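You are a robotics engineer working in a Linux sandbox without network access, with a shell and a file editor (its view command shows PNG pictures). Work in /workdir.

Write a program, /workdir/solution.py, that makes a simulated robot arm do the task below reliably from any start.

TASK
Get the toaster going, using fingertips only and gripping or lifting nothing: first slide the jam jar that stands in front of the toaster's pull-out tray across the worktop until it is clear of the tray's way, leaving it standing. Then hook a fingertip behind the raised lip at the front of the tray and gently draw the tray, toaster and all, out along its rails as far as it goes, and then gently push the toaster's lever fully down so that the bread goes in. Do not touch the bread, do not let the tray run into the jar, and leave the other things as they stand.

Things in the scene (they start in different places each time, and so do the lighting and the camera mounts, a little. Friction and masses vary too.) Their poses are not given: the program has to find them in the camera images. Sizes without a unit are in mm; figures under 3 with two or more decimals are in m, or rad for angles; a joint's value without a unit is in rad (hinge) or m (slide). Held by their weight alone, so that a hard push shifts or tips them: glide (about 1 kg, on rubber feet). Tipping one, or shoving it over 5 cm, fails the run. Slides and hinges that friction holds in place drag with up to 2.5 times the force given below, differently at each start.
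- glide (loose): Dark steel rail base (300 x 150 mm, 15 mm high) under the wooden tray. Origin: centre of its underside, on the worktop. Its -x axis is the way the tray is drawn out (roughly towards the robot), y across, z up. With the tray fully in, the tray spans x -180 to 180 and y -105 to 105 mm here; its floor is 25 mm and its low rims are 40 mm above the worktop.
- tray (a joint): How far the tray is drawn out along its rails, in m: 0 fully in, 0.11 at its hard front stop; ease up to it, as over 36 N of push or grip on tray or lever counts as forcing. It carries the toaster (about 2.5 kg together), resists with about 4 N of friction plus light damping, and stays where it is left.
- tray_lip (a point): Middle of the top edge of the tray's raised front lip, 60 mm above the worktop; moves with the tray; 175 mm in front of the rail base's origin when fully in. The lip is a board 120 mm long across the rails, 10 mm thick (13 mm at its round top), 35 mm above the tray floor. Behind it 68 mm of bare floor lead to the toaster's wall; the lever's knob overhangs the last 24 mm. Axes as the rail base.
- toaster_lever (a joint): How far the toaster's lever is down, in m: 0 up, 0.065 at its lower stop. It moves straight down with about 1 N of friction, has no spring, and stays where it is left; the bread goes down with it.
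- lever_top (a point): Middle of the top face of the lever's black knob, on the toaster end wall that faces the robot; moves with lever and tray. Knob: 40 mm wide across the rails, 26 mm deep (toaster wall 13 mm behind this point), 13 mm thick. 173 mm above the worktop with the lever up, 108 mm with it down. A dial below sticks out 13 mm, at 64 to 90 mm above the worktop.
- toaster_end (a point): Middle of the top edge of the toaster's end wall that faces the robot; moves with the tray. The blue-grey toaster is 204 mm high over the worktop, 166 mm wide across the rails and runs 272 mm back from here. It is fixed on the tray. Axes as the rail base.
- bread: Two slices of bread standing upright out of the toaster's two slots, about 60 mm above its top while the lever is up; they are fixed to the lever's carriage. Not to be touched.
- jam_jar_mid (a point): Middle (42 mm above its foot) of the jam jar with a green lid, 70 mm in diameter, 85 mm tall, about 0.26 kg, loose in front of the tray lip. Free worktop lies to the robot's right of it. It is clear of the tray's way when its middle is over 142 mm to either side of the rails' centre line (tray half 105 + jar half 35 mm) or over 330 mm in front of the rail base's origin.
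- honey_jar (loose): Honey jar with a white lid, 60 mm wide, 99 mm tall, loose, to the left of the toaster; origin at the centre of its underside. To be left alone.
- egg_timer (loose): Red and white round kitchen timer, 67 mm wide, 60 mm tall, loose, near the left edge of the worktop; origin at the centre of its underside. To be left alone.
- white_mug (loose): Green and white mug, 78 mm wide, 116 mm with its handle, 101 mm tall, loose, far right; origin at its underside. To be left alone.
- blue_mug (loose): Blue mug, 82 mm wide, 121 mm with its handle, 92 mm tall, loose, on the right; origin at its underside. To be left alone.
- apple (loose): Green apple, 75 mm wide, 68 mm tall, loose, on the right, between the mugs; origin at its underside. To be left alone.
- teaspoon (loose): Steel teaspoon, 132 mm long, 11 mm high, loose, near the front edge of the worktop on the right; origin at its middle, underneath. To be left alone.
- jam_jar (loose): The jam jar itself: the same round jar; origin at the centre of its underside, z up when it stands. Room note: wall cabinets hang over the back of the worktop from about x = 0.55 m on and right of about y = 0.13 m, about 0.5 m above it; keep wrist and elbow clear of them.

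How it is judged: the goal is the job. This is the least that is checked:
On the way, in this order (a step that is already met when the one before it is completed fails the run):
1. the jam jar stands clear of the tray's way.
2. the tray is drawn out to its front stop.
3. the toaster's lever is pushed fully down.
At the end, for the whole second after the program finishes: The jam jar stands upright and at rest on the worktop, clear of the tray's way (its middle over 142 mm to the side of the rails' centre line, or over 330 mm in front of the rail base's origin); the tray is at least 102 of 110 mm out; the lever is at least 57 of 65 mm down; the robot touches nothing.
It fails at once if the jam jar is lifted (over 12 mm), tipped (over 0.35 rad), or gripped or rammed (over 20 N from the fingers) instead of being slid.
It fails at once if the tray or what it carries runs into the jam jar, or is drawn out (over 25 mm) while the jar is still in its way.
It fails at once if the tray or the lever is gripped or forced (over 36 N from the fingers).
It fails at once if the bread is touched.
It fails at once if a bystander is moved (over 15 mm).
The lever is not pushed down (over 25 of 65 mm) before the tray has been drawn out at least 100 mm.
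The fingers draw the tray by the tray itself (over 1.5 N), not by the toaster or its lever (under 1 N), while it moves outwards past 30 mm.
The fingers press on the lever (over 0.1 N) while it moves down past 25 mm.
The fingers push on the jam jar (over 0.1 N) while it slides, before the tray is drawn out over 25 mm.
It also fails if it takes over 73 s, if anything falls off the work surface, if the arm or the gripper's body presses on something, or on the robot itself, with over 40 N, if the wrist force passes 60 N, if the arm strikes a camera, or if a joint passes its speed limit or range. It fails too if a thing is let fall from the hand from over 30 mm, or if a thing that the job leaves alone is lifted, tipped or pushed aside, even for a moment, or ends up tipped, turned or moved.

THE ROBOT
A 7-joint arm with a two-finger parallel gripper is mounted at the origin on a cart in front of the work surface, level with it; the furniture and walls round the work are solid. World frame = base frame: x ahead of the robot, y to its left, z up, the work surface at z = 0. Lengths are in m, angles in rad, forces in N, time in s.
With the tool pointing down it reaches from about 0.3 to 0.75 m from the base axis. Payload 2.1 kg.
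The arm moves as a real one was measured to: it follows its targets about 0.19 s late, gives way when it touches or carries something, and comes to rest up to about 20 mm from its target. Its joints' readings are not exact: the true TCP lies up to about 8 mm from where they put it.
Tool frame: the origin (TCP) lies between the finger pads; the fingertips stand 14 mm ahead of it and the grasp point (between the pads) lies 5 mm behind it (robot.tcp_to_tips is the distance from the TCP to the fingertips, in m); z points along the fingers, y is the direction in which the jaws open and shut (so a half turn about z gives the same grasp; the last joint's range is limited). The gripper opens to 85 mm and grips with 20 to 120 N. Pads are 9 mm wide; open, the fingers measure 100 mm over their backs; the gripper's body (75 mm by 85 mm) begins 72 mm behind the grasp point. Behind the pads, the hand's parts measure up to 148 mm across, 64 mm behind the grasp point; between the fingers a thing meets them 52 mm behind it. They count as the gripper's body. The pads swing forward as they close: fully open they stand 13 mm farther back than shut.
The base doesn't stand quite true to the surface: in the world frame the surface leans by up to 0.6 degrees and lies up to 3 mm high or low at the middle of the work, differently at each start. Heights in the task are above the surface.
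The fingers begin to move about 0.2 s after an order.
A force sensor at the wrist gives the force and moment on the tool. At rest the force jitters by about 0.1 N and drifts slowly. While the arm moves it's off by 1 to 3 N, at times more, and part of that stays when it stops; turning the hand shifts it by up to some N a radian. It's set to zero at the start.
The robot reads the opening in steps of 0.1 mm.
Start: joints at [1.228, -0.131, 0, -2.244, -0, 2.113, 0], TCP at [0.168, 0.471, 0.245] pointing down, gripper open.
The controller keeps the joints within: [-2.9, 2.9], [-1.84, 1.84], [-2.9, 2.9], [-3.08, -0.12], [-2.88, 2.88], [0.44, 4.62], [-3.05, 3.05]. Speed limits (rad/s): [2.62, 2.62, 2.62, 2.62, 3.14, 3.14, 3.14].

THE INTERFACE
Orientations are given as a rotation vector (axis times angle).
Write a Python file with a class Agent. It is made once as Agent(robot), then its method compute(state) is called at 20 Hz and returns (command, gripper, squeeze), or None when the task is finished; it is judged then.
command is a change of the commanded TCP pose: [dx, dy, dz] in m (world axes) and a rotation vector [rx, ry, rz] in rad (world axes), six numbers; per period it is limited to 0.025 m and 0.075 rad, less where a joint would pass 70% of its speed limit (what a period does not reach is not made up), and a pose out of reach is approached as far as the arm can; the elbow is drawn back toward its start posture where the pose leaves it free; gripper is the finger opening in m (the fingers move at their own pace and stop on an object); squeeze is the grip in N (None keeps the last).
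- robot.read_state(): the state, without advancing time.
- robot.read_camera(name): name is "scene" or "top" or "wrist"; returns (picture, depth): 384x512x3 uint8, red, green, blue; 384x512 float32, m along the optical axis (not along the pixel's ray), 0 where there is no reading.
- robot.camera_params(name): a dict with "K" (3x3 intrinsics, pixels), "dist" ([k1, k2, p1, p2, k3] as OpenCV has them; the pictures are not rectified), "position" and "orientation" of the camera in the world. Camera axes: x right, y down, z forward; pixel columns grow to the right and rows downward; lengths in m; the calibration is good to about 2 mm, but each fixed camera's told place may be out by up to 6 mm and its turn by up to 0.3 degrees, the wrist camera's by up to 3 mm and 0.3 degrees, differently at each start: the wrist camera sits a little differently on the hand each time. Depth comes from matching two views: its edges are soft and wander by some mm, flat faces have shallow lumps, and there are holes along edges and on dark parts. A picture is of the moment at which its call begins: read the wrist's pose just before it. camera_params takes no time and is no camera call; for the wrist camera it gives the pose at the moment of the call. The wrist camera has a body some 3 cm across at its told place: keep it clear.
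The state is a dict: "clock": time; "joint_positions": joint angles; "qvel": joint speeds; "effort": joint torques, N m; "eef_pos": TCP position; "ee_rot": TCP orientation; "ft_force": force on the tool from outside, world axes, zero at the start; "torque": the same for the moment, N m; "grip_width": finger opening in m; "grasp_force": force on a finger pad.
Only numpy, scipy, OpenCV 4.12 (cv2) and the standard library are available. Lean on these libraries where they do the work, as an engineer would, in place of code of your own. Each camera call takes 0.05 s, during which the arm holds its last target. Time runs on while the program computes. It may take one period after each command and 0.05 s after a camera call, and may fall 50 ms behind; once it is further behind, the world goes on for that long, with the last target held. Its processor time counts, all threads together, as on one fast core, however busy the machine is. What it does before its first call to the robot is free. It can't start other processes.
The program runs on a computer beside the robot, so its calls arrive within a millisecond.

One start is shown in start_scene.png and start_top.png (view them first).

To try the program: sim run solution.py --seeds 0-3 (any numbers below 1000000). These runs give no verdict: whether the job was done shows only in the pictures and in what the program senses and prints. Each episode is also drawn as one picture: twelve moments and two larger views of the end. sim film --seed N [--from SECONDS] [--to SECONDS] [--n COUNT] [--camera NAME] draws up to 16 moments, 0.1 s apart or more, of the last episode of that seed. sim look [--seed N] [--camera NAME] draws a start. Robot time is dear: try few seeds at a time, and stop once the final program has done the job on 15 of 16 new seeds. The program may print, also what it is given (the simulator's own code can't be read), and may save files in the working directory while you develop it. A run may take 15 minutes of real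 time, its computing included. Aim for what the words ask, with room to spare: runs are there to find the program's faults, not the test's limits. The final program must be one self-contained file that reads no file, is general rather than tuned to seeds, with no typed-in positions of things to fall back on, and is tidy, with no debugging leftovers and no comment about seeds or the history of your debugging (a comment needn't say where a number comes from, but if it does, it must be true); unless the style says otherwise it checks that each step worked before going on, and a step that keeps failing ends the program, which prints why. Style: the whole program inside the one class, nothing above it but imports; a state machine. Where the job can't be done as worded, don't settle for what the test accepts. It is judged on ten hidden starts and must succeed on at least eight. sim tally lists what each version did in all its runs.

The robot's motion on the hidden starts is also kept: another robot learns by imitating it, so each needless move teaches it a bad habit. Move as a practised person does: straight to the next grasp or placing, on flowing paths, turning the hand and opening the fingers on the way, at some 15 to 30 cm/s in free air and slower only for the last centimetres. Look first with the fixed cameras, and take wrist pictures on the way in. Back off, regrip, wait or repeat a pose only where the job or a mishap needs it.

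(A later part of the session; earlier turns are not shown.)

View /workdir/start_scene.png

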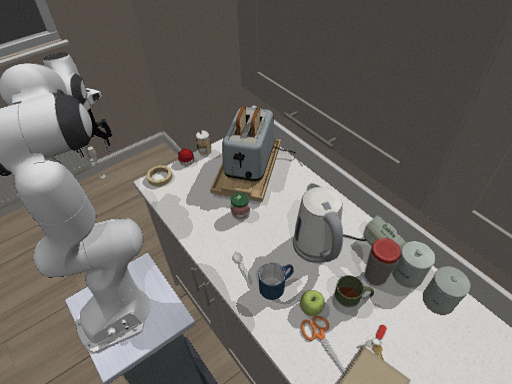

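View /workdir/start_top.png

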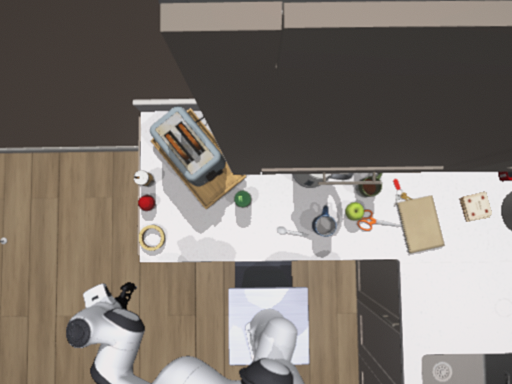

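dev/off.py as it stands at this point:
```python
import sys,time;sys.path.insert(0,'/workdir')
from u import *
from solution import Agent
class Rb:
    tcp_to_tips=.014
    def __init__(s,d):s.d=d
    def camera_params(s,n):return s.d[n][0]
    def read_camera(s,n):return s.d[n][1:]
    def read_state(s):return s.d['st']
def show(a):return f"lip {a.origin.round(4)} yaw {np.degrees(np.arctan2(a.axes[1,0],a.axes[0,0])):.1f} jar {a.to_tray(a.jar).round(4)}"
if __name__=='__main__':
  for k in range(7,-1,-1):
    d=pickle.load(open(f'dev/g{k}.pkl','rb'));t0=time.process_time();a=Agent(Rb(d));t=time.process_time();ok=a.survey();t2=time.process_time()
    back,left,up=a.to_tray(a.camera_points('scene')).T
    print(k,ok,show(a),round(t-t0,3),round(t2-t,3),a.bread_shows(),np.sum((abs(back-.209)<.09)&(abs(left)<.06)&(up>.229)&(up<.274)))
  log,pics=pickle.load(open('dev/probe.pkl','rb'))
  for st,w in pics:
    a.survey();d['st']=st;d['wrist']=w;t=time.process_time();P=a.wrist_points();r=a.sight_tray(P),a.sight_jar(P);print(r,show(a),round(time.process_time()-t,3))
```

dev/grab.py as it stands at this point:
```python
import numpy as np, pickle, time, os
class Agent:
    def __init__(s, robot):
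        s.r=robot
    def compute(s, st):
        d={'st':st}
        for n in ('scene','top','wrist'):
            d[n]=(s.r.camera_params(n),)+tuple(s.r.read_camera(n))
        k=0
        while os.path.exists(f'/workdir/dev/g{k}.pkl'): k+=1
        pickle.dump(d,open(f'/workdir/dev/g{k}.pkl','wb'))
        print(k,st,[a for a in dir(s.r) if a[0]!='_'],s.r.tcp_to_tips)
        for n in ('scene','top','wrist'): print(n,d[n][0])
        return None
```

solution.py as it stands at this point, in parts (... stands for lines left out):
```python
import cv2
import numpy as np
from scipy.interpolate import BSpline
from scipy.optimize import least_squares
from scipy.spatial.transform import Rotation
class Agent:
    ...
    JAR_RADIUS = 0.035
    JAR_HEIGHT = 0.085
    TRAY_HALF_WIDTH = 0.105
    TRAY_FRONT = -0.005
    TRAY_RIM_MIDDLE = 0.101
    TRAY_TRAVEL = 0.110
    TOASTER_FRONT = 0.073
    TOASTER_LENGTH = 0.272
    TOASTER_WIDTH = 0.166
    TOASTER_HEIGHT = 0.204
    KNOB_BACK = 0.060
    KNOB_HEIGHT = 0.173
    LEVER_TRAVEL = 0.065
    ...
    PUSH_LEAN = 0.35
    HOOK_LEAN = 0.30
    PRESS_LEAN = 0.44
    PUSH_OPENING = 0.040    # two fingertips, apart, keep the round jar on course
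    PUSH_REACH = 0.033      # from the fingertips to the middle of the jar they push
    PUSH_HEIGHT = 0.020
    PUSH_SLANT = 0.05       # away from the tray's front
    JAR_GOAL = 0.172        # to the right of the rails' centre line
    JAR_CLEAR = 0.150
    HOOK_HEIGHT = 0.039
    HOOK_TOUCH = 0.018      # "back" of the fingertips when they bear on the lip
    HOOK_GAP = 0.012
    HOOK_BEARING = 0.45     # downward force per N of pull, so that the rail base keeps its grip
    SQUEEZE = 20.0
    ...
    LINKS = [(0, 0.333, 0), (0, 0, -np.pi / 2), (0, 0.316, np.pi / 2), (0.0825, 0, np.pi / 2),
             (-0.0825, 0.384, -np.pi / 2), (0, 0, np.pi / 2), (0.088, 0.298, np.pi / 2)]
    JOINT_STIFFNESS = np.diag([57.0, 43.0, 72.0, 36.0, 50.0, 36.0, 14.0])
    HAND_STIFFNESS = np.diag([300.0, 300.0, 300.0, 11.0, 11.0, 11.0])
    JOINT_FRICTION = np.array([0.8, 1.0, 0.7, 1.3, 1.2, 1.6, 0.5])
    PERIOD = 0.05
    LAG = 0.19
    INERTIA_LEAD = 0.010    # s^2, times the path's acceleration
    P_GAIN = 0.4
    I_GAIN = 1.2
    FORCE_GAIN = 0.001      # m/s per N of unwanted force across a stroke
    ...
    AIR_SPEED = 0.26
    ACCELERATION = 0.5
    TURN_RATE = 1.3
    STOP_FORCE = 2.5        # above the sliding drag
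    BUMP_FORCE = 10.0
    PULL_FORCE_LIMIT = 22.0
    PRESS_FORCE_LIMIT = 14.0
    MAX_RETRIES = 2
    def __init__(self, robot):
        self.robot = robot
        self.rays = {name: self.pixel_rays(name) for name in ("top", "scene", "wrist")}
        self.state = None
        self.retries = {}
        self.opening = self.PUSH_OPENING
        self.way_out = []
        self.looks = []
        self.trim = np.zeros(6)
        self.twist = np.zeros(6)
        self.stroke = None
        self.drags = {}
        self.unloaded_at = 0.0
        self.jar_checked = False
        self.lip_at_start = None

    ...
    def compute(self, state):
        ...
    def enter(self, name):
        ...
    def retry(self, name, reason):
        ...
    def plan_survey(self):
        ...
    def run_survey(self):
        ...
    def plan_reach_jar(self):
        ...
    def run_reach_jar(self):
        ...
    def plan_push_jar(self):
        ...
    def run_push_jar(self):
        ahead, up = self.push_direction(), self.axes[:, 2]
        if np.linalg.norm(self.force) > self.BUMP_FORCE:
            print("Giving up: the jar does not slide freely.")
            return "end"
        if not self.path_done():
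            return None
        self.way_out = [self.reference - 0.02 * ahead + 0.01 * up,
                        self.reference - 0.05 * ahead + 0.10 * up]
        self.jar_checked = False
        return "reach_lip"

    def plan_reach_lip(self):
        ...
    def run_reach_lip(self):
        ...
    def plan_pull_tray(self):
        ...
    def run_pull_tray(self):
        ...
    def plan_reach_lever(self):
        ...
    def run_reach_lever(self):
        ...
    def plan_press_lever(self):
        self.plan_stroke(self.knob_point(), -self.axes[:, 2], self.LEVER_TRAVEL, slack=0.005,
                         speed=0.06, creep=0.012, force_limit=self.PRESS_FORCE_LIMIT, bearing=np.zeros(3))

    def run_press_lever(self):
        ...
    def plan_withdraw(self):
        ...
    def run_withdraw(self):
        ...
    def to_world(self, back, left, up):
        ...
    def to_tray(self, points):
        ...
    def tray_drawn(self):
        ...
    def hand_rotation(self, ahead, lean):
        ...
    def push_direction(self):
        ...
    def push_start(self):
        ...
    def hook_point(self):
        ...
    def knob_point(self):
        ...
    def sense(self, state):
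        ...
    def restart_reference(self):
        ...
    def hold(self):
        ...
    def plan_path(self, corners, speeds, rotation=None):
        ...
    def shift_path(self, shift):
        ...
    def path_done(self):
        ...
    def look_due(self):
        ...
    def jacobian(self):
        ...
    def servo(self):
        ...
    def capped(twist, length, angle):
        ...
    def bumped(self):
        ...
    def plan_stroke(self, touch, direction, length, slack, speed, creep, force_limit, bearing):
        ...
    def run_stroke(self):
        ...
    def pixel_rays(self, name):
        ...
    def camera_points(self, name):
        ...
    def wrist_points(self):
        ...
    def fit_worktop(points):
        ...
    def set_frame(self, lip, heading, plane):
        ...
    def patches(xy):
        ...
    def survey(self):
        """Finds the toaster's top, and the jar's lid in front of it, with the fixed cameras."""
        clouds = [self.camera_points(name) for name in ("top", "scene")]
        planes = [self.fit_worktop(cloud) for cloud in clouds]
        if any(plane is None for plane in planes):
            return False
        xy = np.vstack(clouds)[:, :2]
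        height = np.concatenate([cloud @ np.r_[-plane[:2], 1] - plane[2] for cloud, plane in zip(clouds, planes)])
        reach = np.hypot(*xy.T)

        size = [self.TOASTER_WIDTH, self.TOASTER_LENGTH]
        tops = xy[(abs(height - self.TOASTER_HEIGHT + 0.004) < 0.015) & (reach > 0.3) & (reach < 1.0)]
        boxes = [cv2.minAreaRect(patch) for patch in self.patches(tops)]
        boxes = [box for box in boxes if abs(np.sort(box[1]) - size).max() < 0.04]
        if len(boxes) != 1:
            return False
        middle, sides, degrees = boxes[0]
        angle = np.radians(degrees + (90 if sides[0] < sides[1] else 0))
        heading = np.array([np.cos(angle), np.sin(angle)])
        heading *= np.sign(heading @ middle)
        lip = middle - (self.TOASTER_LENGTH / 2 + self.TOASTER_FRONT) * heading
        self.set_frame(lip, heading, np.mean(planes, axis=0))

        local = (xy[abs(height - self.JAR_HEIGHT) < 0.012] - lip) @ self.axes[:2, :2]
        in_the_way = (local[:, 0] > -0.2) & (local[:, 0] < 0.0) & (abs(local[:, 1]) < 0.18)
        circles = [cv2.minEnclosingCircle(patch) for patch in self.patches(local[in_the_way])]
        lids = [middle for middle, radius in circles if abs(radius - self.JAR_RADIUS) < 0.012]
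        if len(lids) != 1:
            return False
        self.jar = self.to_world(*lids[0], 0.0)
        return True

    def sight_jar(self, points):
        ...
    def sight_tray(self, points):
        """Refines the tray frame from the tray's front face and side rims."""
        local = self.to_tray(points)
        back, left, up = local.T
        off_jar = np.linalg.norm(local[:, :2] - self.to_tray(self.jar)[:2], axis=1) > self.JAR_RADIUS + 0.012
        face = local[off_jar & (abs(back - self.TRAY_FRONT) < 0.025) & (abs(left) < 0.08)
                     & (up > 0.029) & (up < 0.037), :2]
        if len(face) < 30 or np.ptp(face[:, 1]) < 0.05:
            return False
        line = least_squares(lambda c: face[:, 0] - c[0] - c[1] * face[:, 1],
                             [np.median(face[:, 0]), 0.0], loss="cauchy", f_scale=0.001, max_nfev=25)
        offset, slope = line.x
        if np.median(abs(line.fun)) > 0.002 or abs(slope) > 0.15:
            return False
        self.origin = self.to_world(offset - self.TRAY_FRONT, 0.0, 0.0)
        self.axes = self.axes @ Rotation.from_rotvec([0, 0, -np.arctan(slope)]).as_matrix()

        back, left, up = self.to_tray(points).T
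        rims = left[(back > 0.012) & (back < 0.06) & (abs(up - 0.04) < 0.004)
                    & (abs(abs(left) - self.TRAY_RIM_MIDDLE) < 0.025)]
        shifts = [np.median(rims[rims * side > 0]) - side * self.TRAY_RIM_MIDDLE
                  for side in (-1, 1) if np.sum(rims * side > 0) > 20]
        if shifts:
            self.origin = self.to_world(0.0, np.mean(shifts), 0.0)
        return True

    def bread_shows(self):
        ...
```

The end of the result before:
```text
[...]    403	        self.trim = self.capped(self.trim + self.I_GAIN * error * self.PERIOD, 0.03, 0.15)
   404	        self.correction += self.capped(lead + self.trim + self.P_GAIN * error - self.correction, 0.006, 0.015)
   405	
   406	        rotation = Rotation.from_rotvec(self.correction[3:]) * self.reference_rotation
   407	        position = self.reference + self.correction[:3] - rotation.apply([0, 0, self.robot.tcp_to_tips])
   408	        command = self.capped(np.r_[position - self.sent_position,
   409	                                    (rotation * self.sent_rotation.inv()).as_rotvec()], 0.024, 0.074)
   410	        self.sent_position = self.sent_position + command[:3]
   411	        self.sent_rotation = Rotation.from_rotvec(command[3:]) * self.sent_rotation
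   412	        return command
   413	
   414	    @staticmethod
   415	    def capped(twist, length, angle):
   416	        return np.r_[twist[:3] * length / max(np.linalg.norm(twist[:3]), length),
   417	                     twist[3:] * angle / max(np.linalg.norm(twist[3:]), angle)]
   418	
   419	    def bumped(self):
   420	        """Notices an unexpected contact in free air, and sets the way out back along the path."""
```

```bash
cd /workdir; python3 - <<'E'
s=open('solution.py').read()
def rep(a,b):
    global s
    assert s.count(a)==1,a
    s=s.replace(a,b)
rep('''        self.jar_checked = False
        self.lip_at_start = None
''','''        self.origin = self.axes = self.jar = None
        self.jar_checked = False
        self.lip_at_start = self.drawn_at_stop = None
''')
rep('''        boxes = [box for box in boxes if abs(np.sort(box[1]) - size).max() < 0.04]
        if len(boxes) != 1:
            return False
        middle, sides, degrees = boxes[0]
''','''        misfits = [abs(np.sort(sides) - size).max() for _, sides, _ in boxes]
        if not boxes or min(misfits) > 0.055:
            return False
        middle, sides, degrees = boxes[np.argmin(misfits)]
''')
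rep('(local[:, 0] < 0.0)','(local[:, 0] < 0.02)')
rep('''        if len(lids) != 1:
            return False
        self.jar = self.to_world(*lids[0], 0.0)''','''        if not lids:
            return False
        self.jar = self.to_world(*min(lids, key=np.linalg.norm), 0.0)''')
rep('(abs(back - self.TRAY_FRONT) < 0.025)','(abs(back - self.TRAY_FRONT) < 0.035)')
open('solution.py','w').write(s)
E
sim run dev/grab.py --seeds 100-111 | grep -c ran
cat > dev/off2.py <<'E'
from off import *
import glob
mr,mc=cv2.minAreaRect,cv2.minEnclosingCircle
for k in range(len(glob.glob('dev/g*.pkl'))):
    d=pickle.load(open(f'dev/g{k}.pkl','rb'));a=Agent(Rb(d));B=[];C=[]
    cv2.minAreaRect=lambda p:(B.append(mr(p)),B[-1])[1];cv2.minEnclosingCircle=lambda p:(C.append(mc(p)),C[-1])[1]
    ok=a.survey();print(k,ok,show(a),[tuple(int(x*1e3) for x in sorted(b[1])) for b in B if max(b[1])>.08],[int(c[1]*1e3) for c in C])
E
python3 dev/off2.py
cat > dev/inject.py <<'E'
ns={};exec(open('/workdir/dev/dbg.py').read(),ns)
class Agent(ns['Agent']):
    n=0;m=0;k=0
    def plan_push_jar(s):
        s.n+=1;s.JAR_GOAL=.125 if s.n==1 else .172;super().plan_push_jar()
    def plan_pull_tray(s):
        s.m+=1;super().plan_pull_tray()
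    def run_pull_tray(s):
        if s.m==1 and s.travels and s.travels[-1]>.05:s.force_limit=0
        return super().run_pull_tray()
    def run_withdraw(s):
        if s.k==0:s.k=1;s.drawn_at_stop+=.01
        return super().run_withdraw()
E
sim run dev/inject.py --seeds 4
```

```text
12
0 True lip [0.5186 0.1618 0.0073] yaw 33.8 jar [-0.0544  0.0214  0.    ] [(143, 255)] [36]
1 True lip [ 0.5052  0.1675 -0.    ] yaw 34.3 jar [-0.0616 -0.0242 -0.    ] [(136, 251)] [34]
2 True lip [ 0.5066  0.1443 -0.0027] yaw 40.6 jar [-0.0705 -0.0058  0.    ] [(140, 254), (27, 83)] [31]
3 True lip [5.205e-01 1.201e-01 3.000e-04] yaw 45.2 jar [-0.0663 -0.0143 -0.    ] [(150, 248)] [33]
4 True lip [0.5285 0.1537 0.002 ] yaw 37.9 jar [-0.0658  0.0064 -0.    ] [(146, 249)] [34]
5 True lip [ 5.365e-01  2.051e-01 -5.000e-04] yaw 37.6 jar [-0.0733  0.0037  0.    ] [(144, 256)] [33]
6 True lip [0.5197 0.1564 0.0065] yaw 38.7 jar [-0.0605  0.0193 -0.    ] [(145, 253)] [31]
7 True lip [0.5484 0.178  0.0026] yaw 41.7 jar [-0.0826 -0.0128  0.    ] [(145, 256)] [32]
8 True lip [ 0.5089  0.1809 -0.0018] yaw 39.7 jar [-0.0662  0.0452  0.    ] [(144, 260)] [34]
9 True lip [0.5203 0.1888 0.0026] yaw 32.8 jar [-0.0581  0.0219  0.    ] [(144, 251)] [30]
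10 True lip [ 0.5275  0.1291 -0.0077] yaw 47.4 jar [-0.0756 -0.0058  0.    ] [(148, 275)] [37]
11 True lip [ 0.5412  0.2148 -0.0067] yaw 39.6 jar [-0.0718  0.0304  0.    ] [(140, 252)] [32]
12 True lip [ 0.5049  0.213  -0.003 ] yaw 34.6 jar [-0.0516 -0.0159 -0.    ] [(150, 252)] [33]
13 True lip [0.5387 0.1348 0.0048] yaw 37.8 jar [-0.0665  0.016   0.    ] [(144, 253)] [31]
14 True lip [ 0.5433  0.1559 -0.0078] yaw 44.1 jar [-0.0745  0.0007  0.    ] [(142, 250)] [34]
15 True lip [0.5091 0.2171 0.0085] yaw 41.5 jar [-0.065  -0.0245 -0.    ] [(147, 267)] [37]
16 True lip [0.5364 0.1825 0.0012] yaw 38.4 jar [-0.0815  0.0024 -0.    ] [(144, 257)] [34]
17 True lip [0.5174 0.1993 0.004 ] yaw 38.4 jar [-0.0681 -0.0219 -0.    ] [(141, 252)] [38]
18 True lip [ 0.5409  0.1681 -0.003 ] yaw 41.2 jar [-0.0533 -0.0345  0.    ] [(151, 251)] [35]
19 True lip [0.5201 0.1339 0.0014] yaw 45.0 jar [-0.0591 -0.025  -0.    ] [(139, 250)] [35]
seed 4: ran (30.05 s)
  peaks (forces smoothed over 0.04 s; joint_speed as a share of its limit): {'wrist_N': 11.84, 'joint_speed': 0.58}
  printed:
      tray 1.90 True [11.3  0.1 -0. ] yaw 37.7 [0.538 0.162 0.004]
      jar 1.90 True [12.1 -5.4  1. ] [-69.6  -1.9   0. ]
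      tray 2.40 False [0. 0. 0.] yaw 37.7 [0.538 0.162 0.003]
      jar 2.40 True [ 0.1 -1.2 -0.5] [-69.5  -3.1   0. ]
      jar 5.20 True [ 0.4  6.5 -0.6] [ -75.2 -118.5   -0. ]
    Trying again: the jar is still in the tray's way.
      tray 6.30 True [-1.2 -1.3 -0. ] yaw 37.9 [0.538 0.16  0.003]
      jar 6.30 True [1.1 0.1 0.6] [ -73.4 -116.9    0. ]
      tray 6.75 True [-0.2  0.1 -0. ] yaw 38.0 [0.538 0.16  0.002]
      jar 6.75 True [-0.4  0.4 -0.4] [ -73.8 -116.5    0. ]
      jar 8.85 True [-0.1  6.1 -0.4] [ -76.8 -165.9   -0. ]
      tray 10.00 True [-0.2 -2.8  0. ] yaw 38.0 [0.539 0.158 0.003]
    The jar stands 163 mm off the centre line.
    Trying again: the pull jammed at 56 mm.
      tray 13.75 True [-16.1  -0.6  -0. ] yaw 37.8 [0.483 0.113 0.003]
    The jar stands 163 mm off the centre line.
      tray 17.20 True [-4.4 -2.  -0. ] yaw 38.1 [0.456 0.09  0.003]
    The tray is at its stop, drawn by 108 mm.
    The lever is at its stop, 63 mm down.
      tray 20.95 True [ 0.2 -0.9 -0. ] yaw 38.2 [0.457 0.089 0.003]
    Trying again: the tray has slid back.
      tray 21.55 True [-0.2  0.2  0. ] yaw 38.1 [0.456 0.089 0.003]
    The jar stands 160 mm off the centre line.
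      tray 25.00 True [-0.3  0.1  0. ] yaw 38.2 [0.456 0.089 0.003]
    The tray is at its stop, drawn by 108 mm.
    The lever is at its stop, 63 mm down.
      tray 28.65 True [ 0.3 -0.4 -0. ] yaw 38.2 [0.457 0.089 0.003]
    The bread is in; the tray is still drawn by 108 mm.
    log 5
seed 4 drawn, picture: /workdir/pics/film_27_4.png
1 run
```

```bash
cd /workdir; sed -i 's/self.LEVER_TRAVEL, slack=0.005,/self.LEVER_TRAVEL, slack=0.007,/' solution.py; sed -n '418,$p' solution.py; awk 'length>118' solution.py; sim run solution.py --seeds 200-203
```

```text
                     twist[3:] * angle / max(np.linalg.norm(twist[3:]), angle)]

    def bumped(self):
        """Notices an unexpected contact in free air, and sets the way out back along the path."""
        if self.clock < self.unloaded_at + 0.3 or np.linalg.norm(self.force) < self.BUMP_FORCE:
            return False
        self.way_out = [self.history[0][1]]
        self.trim = np.zeros(6)
        self.restart_reference()
        self.unloaded_at = self.clock + 0.3
        return True

    def plan_stroke(self, touch, direction, length, slack, speed, creep, force_limit, bearing):
        """Sets up a straight stroke that meets a slide at `touch` and creeps up to its stop.

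        The stop is expected `length` after the touch, or up to `slack` sooner. `bearing` is
        the force to exert across the stroke for each newton along it.
        """
        self.touch, self.stroke, self.bearing, self.force_limit = touch, direction, bearing, force_limit
        self.earliest_stop, self.latest_stop = length - slack, length + 0.008
        self.speed_marks = (self.earliest_stop - np.array([0.33, 0.10]) * speed, [speed, creep])
        self.travels = []

    def run_stroke(self):
        """Advances the stroke; once it is over, returns "stop", "jammed", "slipped" or "overran"."""
        travel, resistance = (self.tip - self.touch) @ self.stroke, -self.force @ self.stroke
        self.travels.append(travel)
        stalled = len(self.travels) > 2 and travel - self.travels[-3] < 0.0009
        near_stop = travel > self.earliest_stop
        drags = self.drags.setdefault(self.state, [0.0])
        if travel > 0.01 and not near_stop:
            drags.append(resistance)
        overloaded = np.linalg.norm(self.force) > self.force_limit
        if near_stop and (overloaded or stalled and resistance > np.median(drags[-8:]) + self.STOP_FORCE):
            outcome = "stop"
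        elif overloaded:
            outcome = "jammed"
        elif travel > 0.0 and np.linalg.norm(self.tip - self.touch - travel * self.stroke) > 0.016:
            outcome = "slipped"
        elif travel > self.latest_stop:
            outcome = "overran"
        else:
            touching = travel > 0.0 or resistance > self.STOP_FORCE
            speed = min(np.interp(travel, *self.speed_marks), np.inf if touching else 0.045,
                        max(self.twist[:3] @ self.stroke, 0.0) + self.ACCELERATION * self.PERIOD)
            self.hold()
            self.path = self.path + speed * self.PERIOD * self.stroke
            return None
        self.stroke = None
        self.restart_reference()
        self.unloaded_at = self.clock + 0.2 + 0.02 * np.linalg.norm(self.force)
        return outcome

    # --------------------------------------------------------------------- perception

    def pixel_rays(self, name):
        params = self.robot.camera_params(name)
        stride = 2 if name == "wrist" else 1
        pixels = np.stack(np.meshgrid(np.arange(0, 512, stride), np.arange(0, 384, stride)), axis=-1)
        flat = cv2.undistortPoints(pixels.reshape(-1, 1, 2).astype(np.float32), params["K"], params["dist"])
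        return np.dstack([flat.reshape(pixels.shape), np.ones(pixels.shape[:2])])

    def camera_points(self, name):
        """A camera's depth picture as world points, without the smeared edges."""
        params, rays = self.robot.camera_params(name), self.rays[name]
        _, depth = self.robot.read_camera(name)
        sound = (depth > 0) & (cv2.morphologyEx(depth, cv2.MORPH_GRADIENT, np.ones((3, 3))) < 0.03 * depth)
        stride = len(depth) // len(rays)
        depth, sound = depth[::stride, ::stride], sound[::stride, ::stride]
        return Rotation.from_rotvec(params["orientation"]).apply(rays[sound] * depth[sound, None]) + params["position"]

    def wrist_points(self):
        """The wrist camera's points without the hand; levels the tray frame on them."""
        state = self.robot.read_state()
        points = self.camera_points("wrist")
        x, y, z = Rotation.from_rotvec(state["ee_rot"]).inv().apply(points - state["eef_pos"]).T
        hand = (abs(x) < 0.022) & (z < 0.022) & (abs(y) > state["grip_width"] / 2 - 0.004)
        points = points[~hand]
        plane = self.fit_worktop(points)
        if plane is not None:
            self.set_frame(self.origin, self.axes[:, 0], plane)
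        return points

    @staticmethod
    def fit_worktop(points):
        """The worktop's plane as (p, q, r) in z = p x + q y + r, or None."""
        reach = np.hypot(points[:, 0], points[:, 1])
        near = points[(abs(points[:, 2]) < 0.025) & (reach > 0.3) & (reach < 0.8)][::4]
        if len(near) < 200:
            return None
        design = np.c_[near[:, :2], np.ones(len(near))]
        plane = np.array([0.0, 0.0, np.percentile(near[:, 2], 35)])
        for tolerance in (0.010, 0.005, 0.003):
            inliers = abs(near[:, 2] - design @ plane) < tolerance
            plane = np.linalg.lstsq(design[inliers], near[inliers, 2], rcond=None)[0]
        return plane if np.hypot(*plane[:2]) < 0.04 else None

    def set_frame(self, lip, heading, plane):
        up = np.r_[-plane[:2], 1.0]
        back = np.r_[heading[:2], heading[:2] @ plane[:2]]
        up, back = up / np.linalg.norm(up), back / np.linalg.norm(back)
        self.origin = np.r_[lip[:2], lip[:2] @ plane[:2] + plane[2]]
        self.axes = np.column_stack([back, np.cross(up, back), up])

    @staticmethod
    def patches(xy):
        """Splits points, seen from above, into solid patches."""
        if len(xy) == 0:
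            return []
        cells = tuple(((xy - xy.min(axis=0)) / 0.006).astype(int).T + 2)
        grid = np.zeros(np.max(cells, axis=1) + 3, np.uint8)
        grid[cells] = 1
        count, labels = cv2.connectedComponents(cv2.morphologyEx(grid, cv2.MORPH_OPEN, np.ones((3, 3))))
        return [xy[labels[cells] == label].astype(np.float32) for label in range(1, count)]

    def survey(self):
        """Finds the toaster's top, and the jar's lid in front of it, with the fixed cameras."""
        clouds = [self.camera_points(name) for name in ("top", "scene")]
        planes = [self.fit_worktop(cloud) for cloud in clouds]
        if any(plane is None for plane in planes):
            return False
        xy = np.vstack(clouds)[:, :2]
        height = np.concatenate([cloud @ np.r_[-plane[:2], 1] - plane[2] for cloud, plane in zip(clouds, planes)])
        reach = np.hypot(*xy.T)

        size = [self.TOASTER_WIDTH, self.TOASTER_LENGTH]
        tops = xy[(abs(height - self.TOASTER_HEIGHT + 0.004) < 0.015) & (reach > 0.3) & (reach < 1.0)]
        boxes = [cv2.minAreaRect(patch) for patch in self.patches(tops)]
        misfits = [abs(np.sort(sides) - size).max() for _, sides, _ in boxes]
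        if not boxes or min(misfits) > 0.055:
            return False
        middle, sides, degrees = boxes[np.argmin(misfits)]
        angle = np.radians(degrees + (90 if sides[0] < sides[1] else 0))
        heading = np.array([np.cos(angle), np.sin(angle)])
        heading *= np.sign(heading @ middle)
        lip = middle - (self.TOASTER_LENGTH / 2 + self.TOASTER_FRONT) * heading
        self.set_frame(lip, heading, np.mean(planes, axis=0))

        local = (xy[abs(height - self.JAR_HEIGHT) < 0.012] - lip) @ self.axes[:2, :2]
        in_the_way = (local[:, 0] > -0.2) & (local[:, 0] < 0.02) & (abs(local[:, 1]) < 0.18)
        circles = [cv2.minEnclosingCircle(patch) for patch in self.patches(local[in_the_way])]
        lids = [middle for middle, radius in circles if abs(radius - self.JAR_RADIUS) < 0.012]
        if not lids:
            return False
        self.jar = self.to_world(*min(lids, key=np.linalg.norm), 0.0)
        return True

    def sight_jar(self, points):
        """Refines the jar's place by fitting a circle to its wall."""
        local, guess = self.to_tray(points), self.to_tray(self.jar)[:2]
        back, left, up = local.T
        tray = (back > self.TRAY_FRONT - 0.007) & (abs(left) < self.TRAY_HALF_WIDTH + 0.007)
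        near = np.linalg.norm(local[:, :2] - guess, axis=1) < self.JAR_RADIUS + 0.03
        wall = local[near & ~tray & (up > 0.012) & (up < 0.055), :2]
        if len(wall) < 80:
            return False
        fit = least_squares(lambda middle: np.linalg.norm(wall - middle, axis=1) - self.JAR_RADIUS,
                            guess, loss="cauchy", f_scale=0.002, max_nfev=25)
        if np.median(abs(fit.fun)) > 0.002:
            return False
        self.jar = self.to_world(*fit.x, 0.0)
        return True

    def sight_tray(self, points):
        """Refines the tray frame from the tray's front face and side rims."""
        local = self.to_tray(points)
        back, left, up = local.T
        off_jar = np.linalg.norm(local[:, :2] - self.to_tray(self.jar)[:2], axis=1) > self.JAR_RADIUS + 0.012
        face = local[off_jar & (abs(back - self.TRAY_FRONT) < 0.035) & (abs(left) < 0.08)
                     & (up > 0.029) & (up < 0.037), :2]
        if len(face) < 30 or np.ptp(face[:, 1]) < 0.05:
            return False
        line = least_squares(lambda c: face[:, 0] - c[0] - c[1] * face[:, 1],
                             [np.median(face[:, 0]), 0.0], loss="cauchy", f_scale=0.001, max_nfev=25)
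        offset, slope = line.x
        if np.median(abs(line.fun)) > 0.002 or abs(slope) > 0.15:
            return False
        self.origin = self.to_world(offset - self.TRAY_FRONT, 0.0, 0.0)
        self.axes = self.axes @ Rotation.from_rotvec([0, 0, -np.arctan(slope)]).as_matrix()

        back, left, up = self.to_tray(points).T
        rims = left[(back > 0.012) & (back < 0.06) & (abs(up - 0.04) < 0.004)
                    & (abs(abs(left) - self.TRAY_RIM_MIDDLE) < 0.025)]
        shifts = [np.median(rims[rims * side > 0]) - side * self.TRAY_RIM_MIDDLE
                  for side in (-1, 1) if np.sum(rims * side > 0) > 20]
        if shifts:
            self.origin = self.to_world(0.0, np.mean(shifts), 0.0)
        return True

    def bread_shows(self):
        back, left, up = self.to_tray(self.camera_points("scene")).T
        slots = (abs(back - self.TOASTER_FRONT - self.TOASTER_LENGTH / 2) < 0.09) & (abs(left) < 0.06)
        return np.sum(slots & (up > self.TOASTER_HEIGHT + 0.025) & (up < self.TOASTER_HEIGHT + 0.07)) > 25
        return Rotation.from_rotvec(params["orientation"]).apply(rays[sound] * depth[sound, None]) + params["position"]
seed 200: ran (16.45 s)
  peaks (forces smoothed over 0.04 s; joint_speed as a share of its limit): {'wrist_N': 12.42, 'joint_speed': 0.6}
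  printed:
    Trying again: the fixed cameras do not show the toaster and the jar.
    The jar stands 160 mm off the centre line.
    The tray is at its stop, drawn by 107 mm.
    The lever is at its stop, 64 mm down.
    The bread is in; the tray is still drawn by 107 mm.
seed 201: ran (16.3 s, 0.05 s of it while the program computed)
  peaks (forces smoothed over 0.04 s; joint_speed as a share of its limit): {'wrist_N': 14.09, 'joint_speed': 0.57}
  printed:
    The jar stands 165 mm off the centre line.
    The tray is at its stop, drawn by 106 mm.
    The lever is at its stop, 64 mm down.
    The bread is in; the tray is still drawn by 106 mm.
seed 202: ran (16.25 s)
  peaks (forces smoothed over 0.04 s; joint_speed as a share of its limit): {'wrist_N': 10.68, 'joint_speed': 0.62}
  printed:
    The jar stands 166 mm off the centre line.
    The tray is at its stop, drawn by 107 mm.
    The lever is at its stop, 64 mm down.
    The bread is in; the tray is still drawn by 107 mm.
seed 203: ran (16.95 s, 0.05 s of it while the program computed)
  peaks (forces smoothed over 0.04 s; joint_speed as a share of its limit): {'wrist_N': 9.61, 'joint_speed': 0.56}
  printed:
    The jar stands 166 mm off the centre line.
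    The tray is at its stop, drawn by 112 mm.
    The lever is at its stop, 62 mm down.
    The bread is in; the tray is still drawn by 112 mm.
seed 200 drawn, picture: /workdir/pics/film_31_200.png
seed 201 drawn, picture: /workdir/pics/film_31_201.png
seed 202 drawn, picture: /workdir/pics/film_31_202.png
seed 203 drawn, picture: /workdir/pics/film_31_203.png
4 run
```

```bash
cd /workdir; sim run dev/grab.py --seeds 200 | grep -c ran; python3 dev/off2.py 2>&1| tail -4; cat > dev/v6.py <<'E'
from off import *
d=pickle.load(open('dev/g20.pkl','rb'));a=Agent(Rb(d));rows=[]
for n in('top','scene'):
    P=a.camera_points(n);print(a.fit_worktop(P));rows.append(ortho(P,np.full((len(P),3),200,np.uint8),r=1)[:,850:])
cv2.imwrite('dev/o.png',np.hstack(rows))
E
python3 dev/v6.py
```

View /workdir/dev/o.png

View /workdir/pics/film_31_203.png

```text
1
  File "/workdir/dev/off.py", line 10, in show
    def show(a):return f"lip {a.origin.round(4)} yaw {np.degrees(np.arctan2(a.axes[1,0],a.axes[0,0])):.1f} jar {a.to_tray(a.jar).round(4)}"
                              ^^^^^^^^^^^^^^
AttributeError: 'NoneType' object has no attribute 'round'
[ 0.00813896 -0.00390183  0.00361377]
[ 0.01299529 -0.00322491 -0.00105184]
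```

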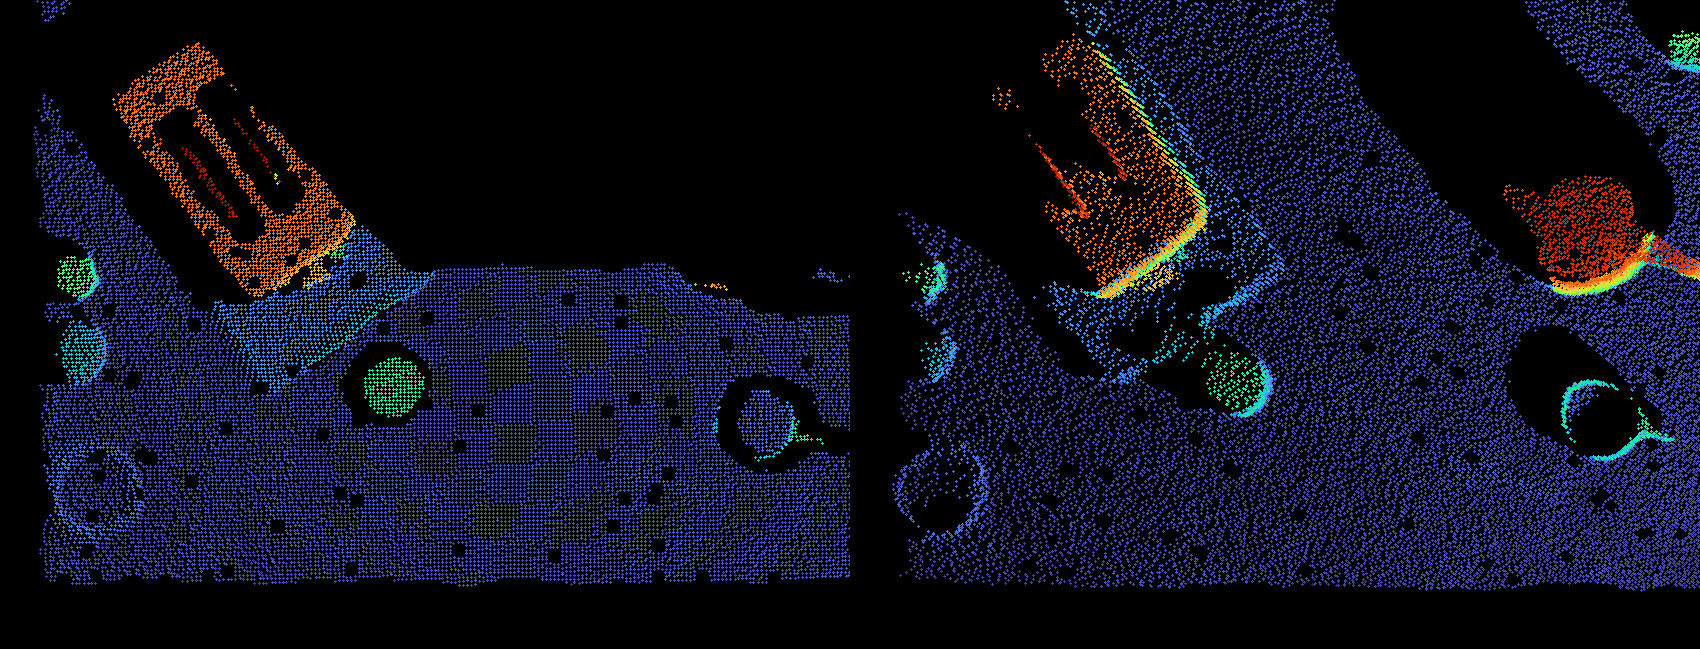

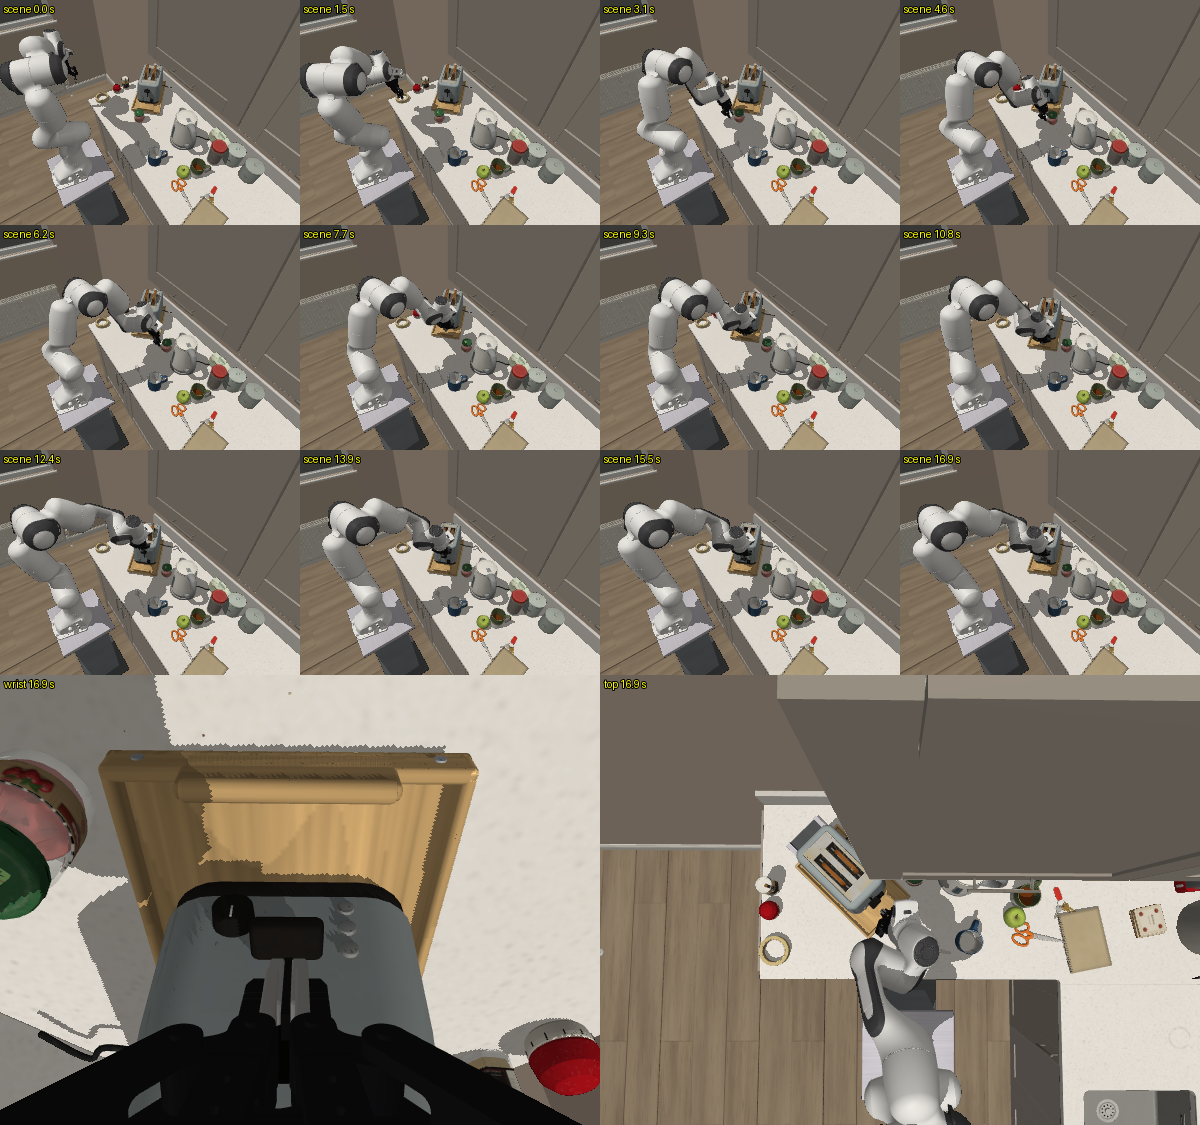

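```bash
cd /workdir; python3 - <<'E'
s=open('solution.py').read()
def rep(a,b):
    global s
    assert s.count(a)==1,a
    s=s.replace(a,b)
rep('''        """Splits points, seen from above, into solid patches."""''','''        """Splits points, seen from above, into patches, bridging holes and dropping specks."""''')
rep('''.astype(int).T + 2)
        grid = np.zeros(np.max(cells, axis=1) + 3, np.uint8)
        grid[cells] = 1
''','''.astype(int).T + 4)
        grid = np.zeros(np.max(cells, axis=1) + 5, np.uint8)
        grid[cells] = 1
        grid = cv2.morphologyEx(grid, cv2.MORPH_CLOSE, np.ones((5, 5)))
''')
rep('''        return Rotation.from_rotvec(params["orientation"]).apply(rays[sound] * depth[sound, None]) + params["position"]
''','''        points = rays[sound] * depth[sound, None]
        return Rotation.from_rotvec(params["orientation"]).apply(points) + params["position"]
''')
rep('''        back, left, up = self.to_tray(self.camera_points("scene")).T
''','''        back, left, up = self.to_tray(np.vstack([self.camera_points(name) for name in ("top", "scene")])).T
''')
open('solution.py','w').write(s)
E
python3 dev/off2.py
```

```text
0 True lip [0.5186 0.1618 0.0073] yaw 33.8 jar [-0.0507  0.021   0.    ] [(143, 255)] [40]
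1 True lip [ 0.5039  0.1702 -0.    ] yaw 33.4 jar [-0.0571 -0.0259  0.    ] [(138, 251)] [36]
2 True lip [ 0.507   0.1438 -0.0027] yaw 40.6 jar [-0.0678 -0.0023 -0.    ] [(141, 254)] [33]
3 True lip [5.205e-01 1.201e-01 3.000e-04] yaw 45.2 jar [-0.0663 -0.0143 -0.    ] [(150, 248)] [33]
4 True lip [0.5294 0.1545 0.002 ] yaw 37.9 jar [-0.067   0.0064  0.    ] [(146, 252)] [34]
5 True lip [ 5.353e-01  2.065e-01 -5.000e-04] yaw 37.1 jar [-0.0733  0.0012 -0.    ] [(145, 257)] [33]
6 True lip [0.5195 0.1566 0.0065] yaw 38.6 jar [-0.0543  0.0223 -0.    ] [(145, 253)] [36]
7 True lip [0.5489 0.1775 0.0026] yaw 41.8 jar [-0.0826 -0.012  -0.    ] [(146, 256)] [32]
8 True lip [ 0.5089  0.1809 -0.0018] yaw 39.7 jar [-0.0662  0.0452  0.    ] [(144, 260)] [34]
9 True lip [0.5212 0.1875 0.0026] yaw 33.2 jar [-0.0519  0.0226 -0.    ] [(144, 250)] [35]
10 True lip [ 0.5287  0.1286 -0.0077] yaw 47.4 jar [-0.0761 -0.0045  0.    ] [(150, 276)] [37]
11 True lip [ 0.5412  0.2148 -0.0067] yaw 39.6 jar [-0.0701  0.0308  0.    ] [(140, 252)] [33]
12 True lip [ 0.5046  0.2134 -0.003 ] yaw 34.4 jar [-0.0477 -0.0165  0.    ] [(150, 252)] [37]
13 True lip [0.5392 0.1341 0.0048] yaw 37.8 jar [-0.0651  0.0176  0.    ] [(145, 253)] [33]
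14 True lip [ 0.5433  0.1559 -0.0078] yaw 44.1 jar [-0.0732 -0.0025 -0.    ] [(142, 250)] [34]
15 True lip [0.5091 0.2171 0.0085] yaw 41.5 jar [-0.065  -0.0245 -0.    ] [(147, 267)] [37]
16 True lip [0.5353 0.1817 0.0011] yaw 38.4 jar [-0.0793  0.0036  0.    ] [(144, 260)] [34]
17 True lip [0.5174 0.1993 0.004 ] yaw 38.4 jar [-0.0679 -0.0222 -0.    ] [(141, 252)] [38]
18 True lip [ 0.541   0.1679 -0.003 ] yaw 41.3 jar [-0.0472 -0.0307  0.    ] [(28, 87), (151, 251)] [42]
19 True lip [0.5201 0.1339 0.0014] yaw 45.0 jar [-0.0591 -0.025  -0.    ] [(139, 250)] [35]
20 True lip [0.5173 0.1912 0.0061] yaw 35.6 jar [-0.0555  0.0054  0.    ] [(25, 84), (143, 252)] [37]
```

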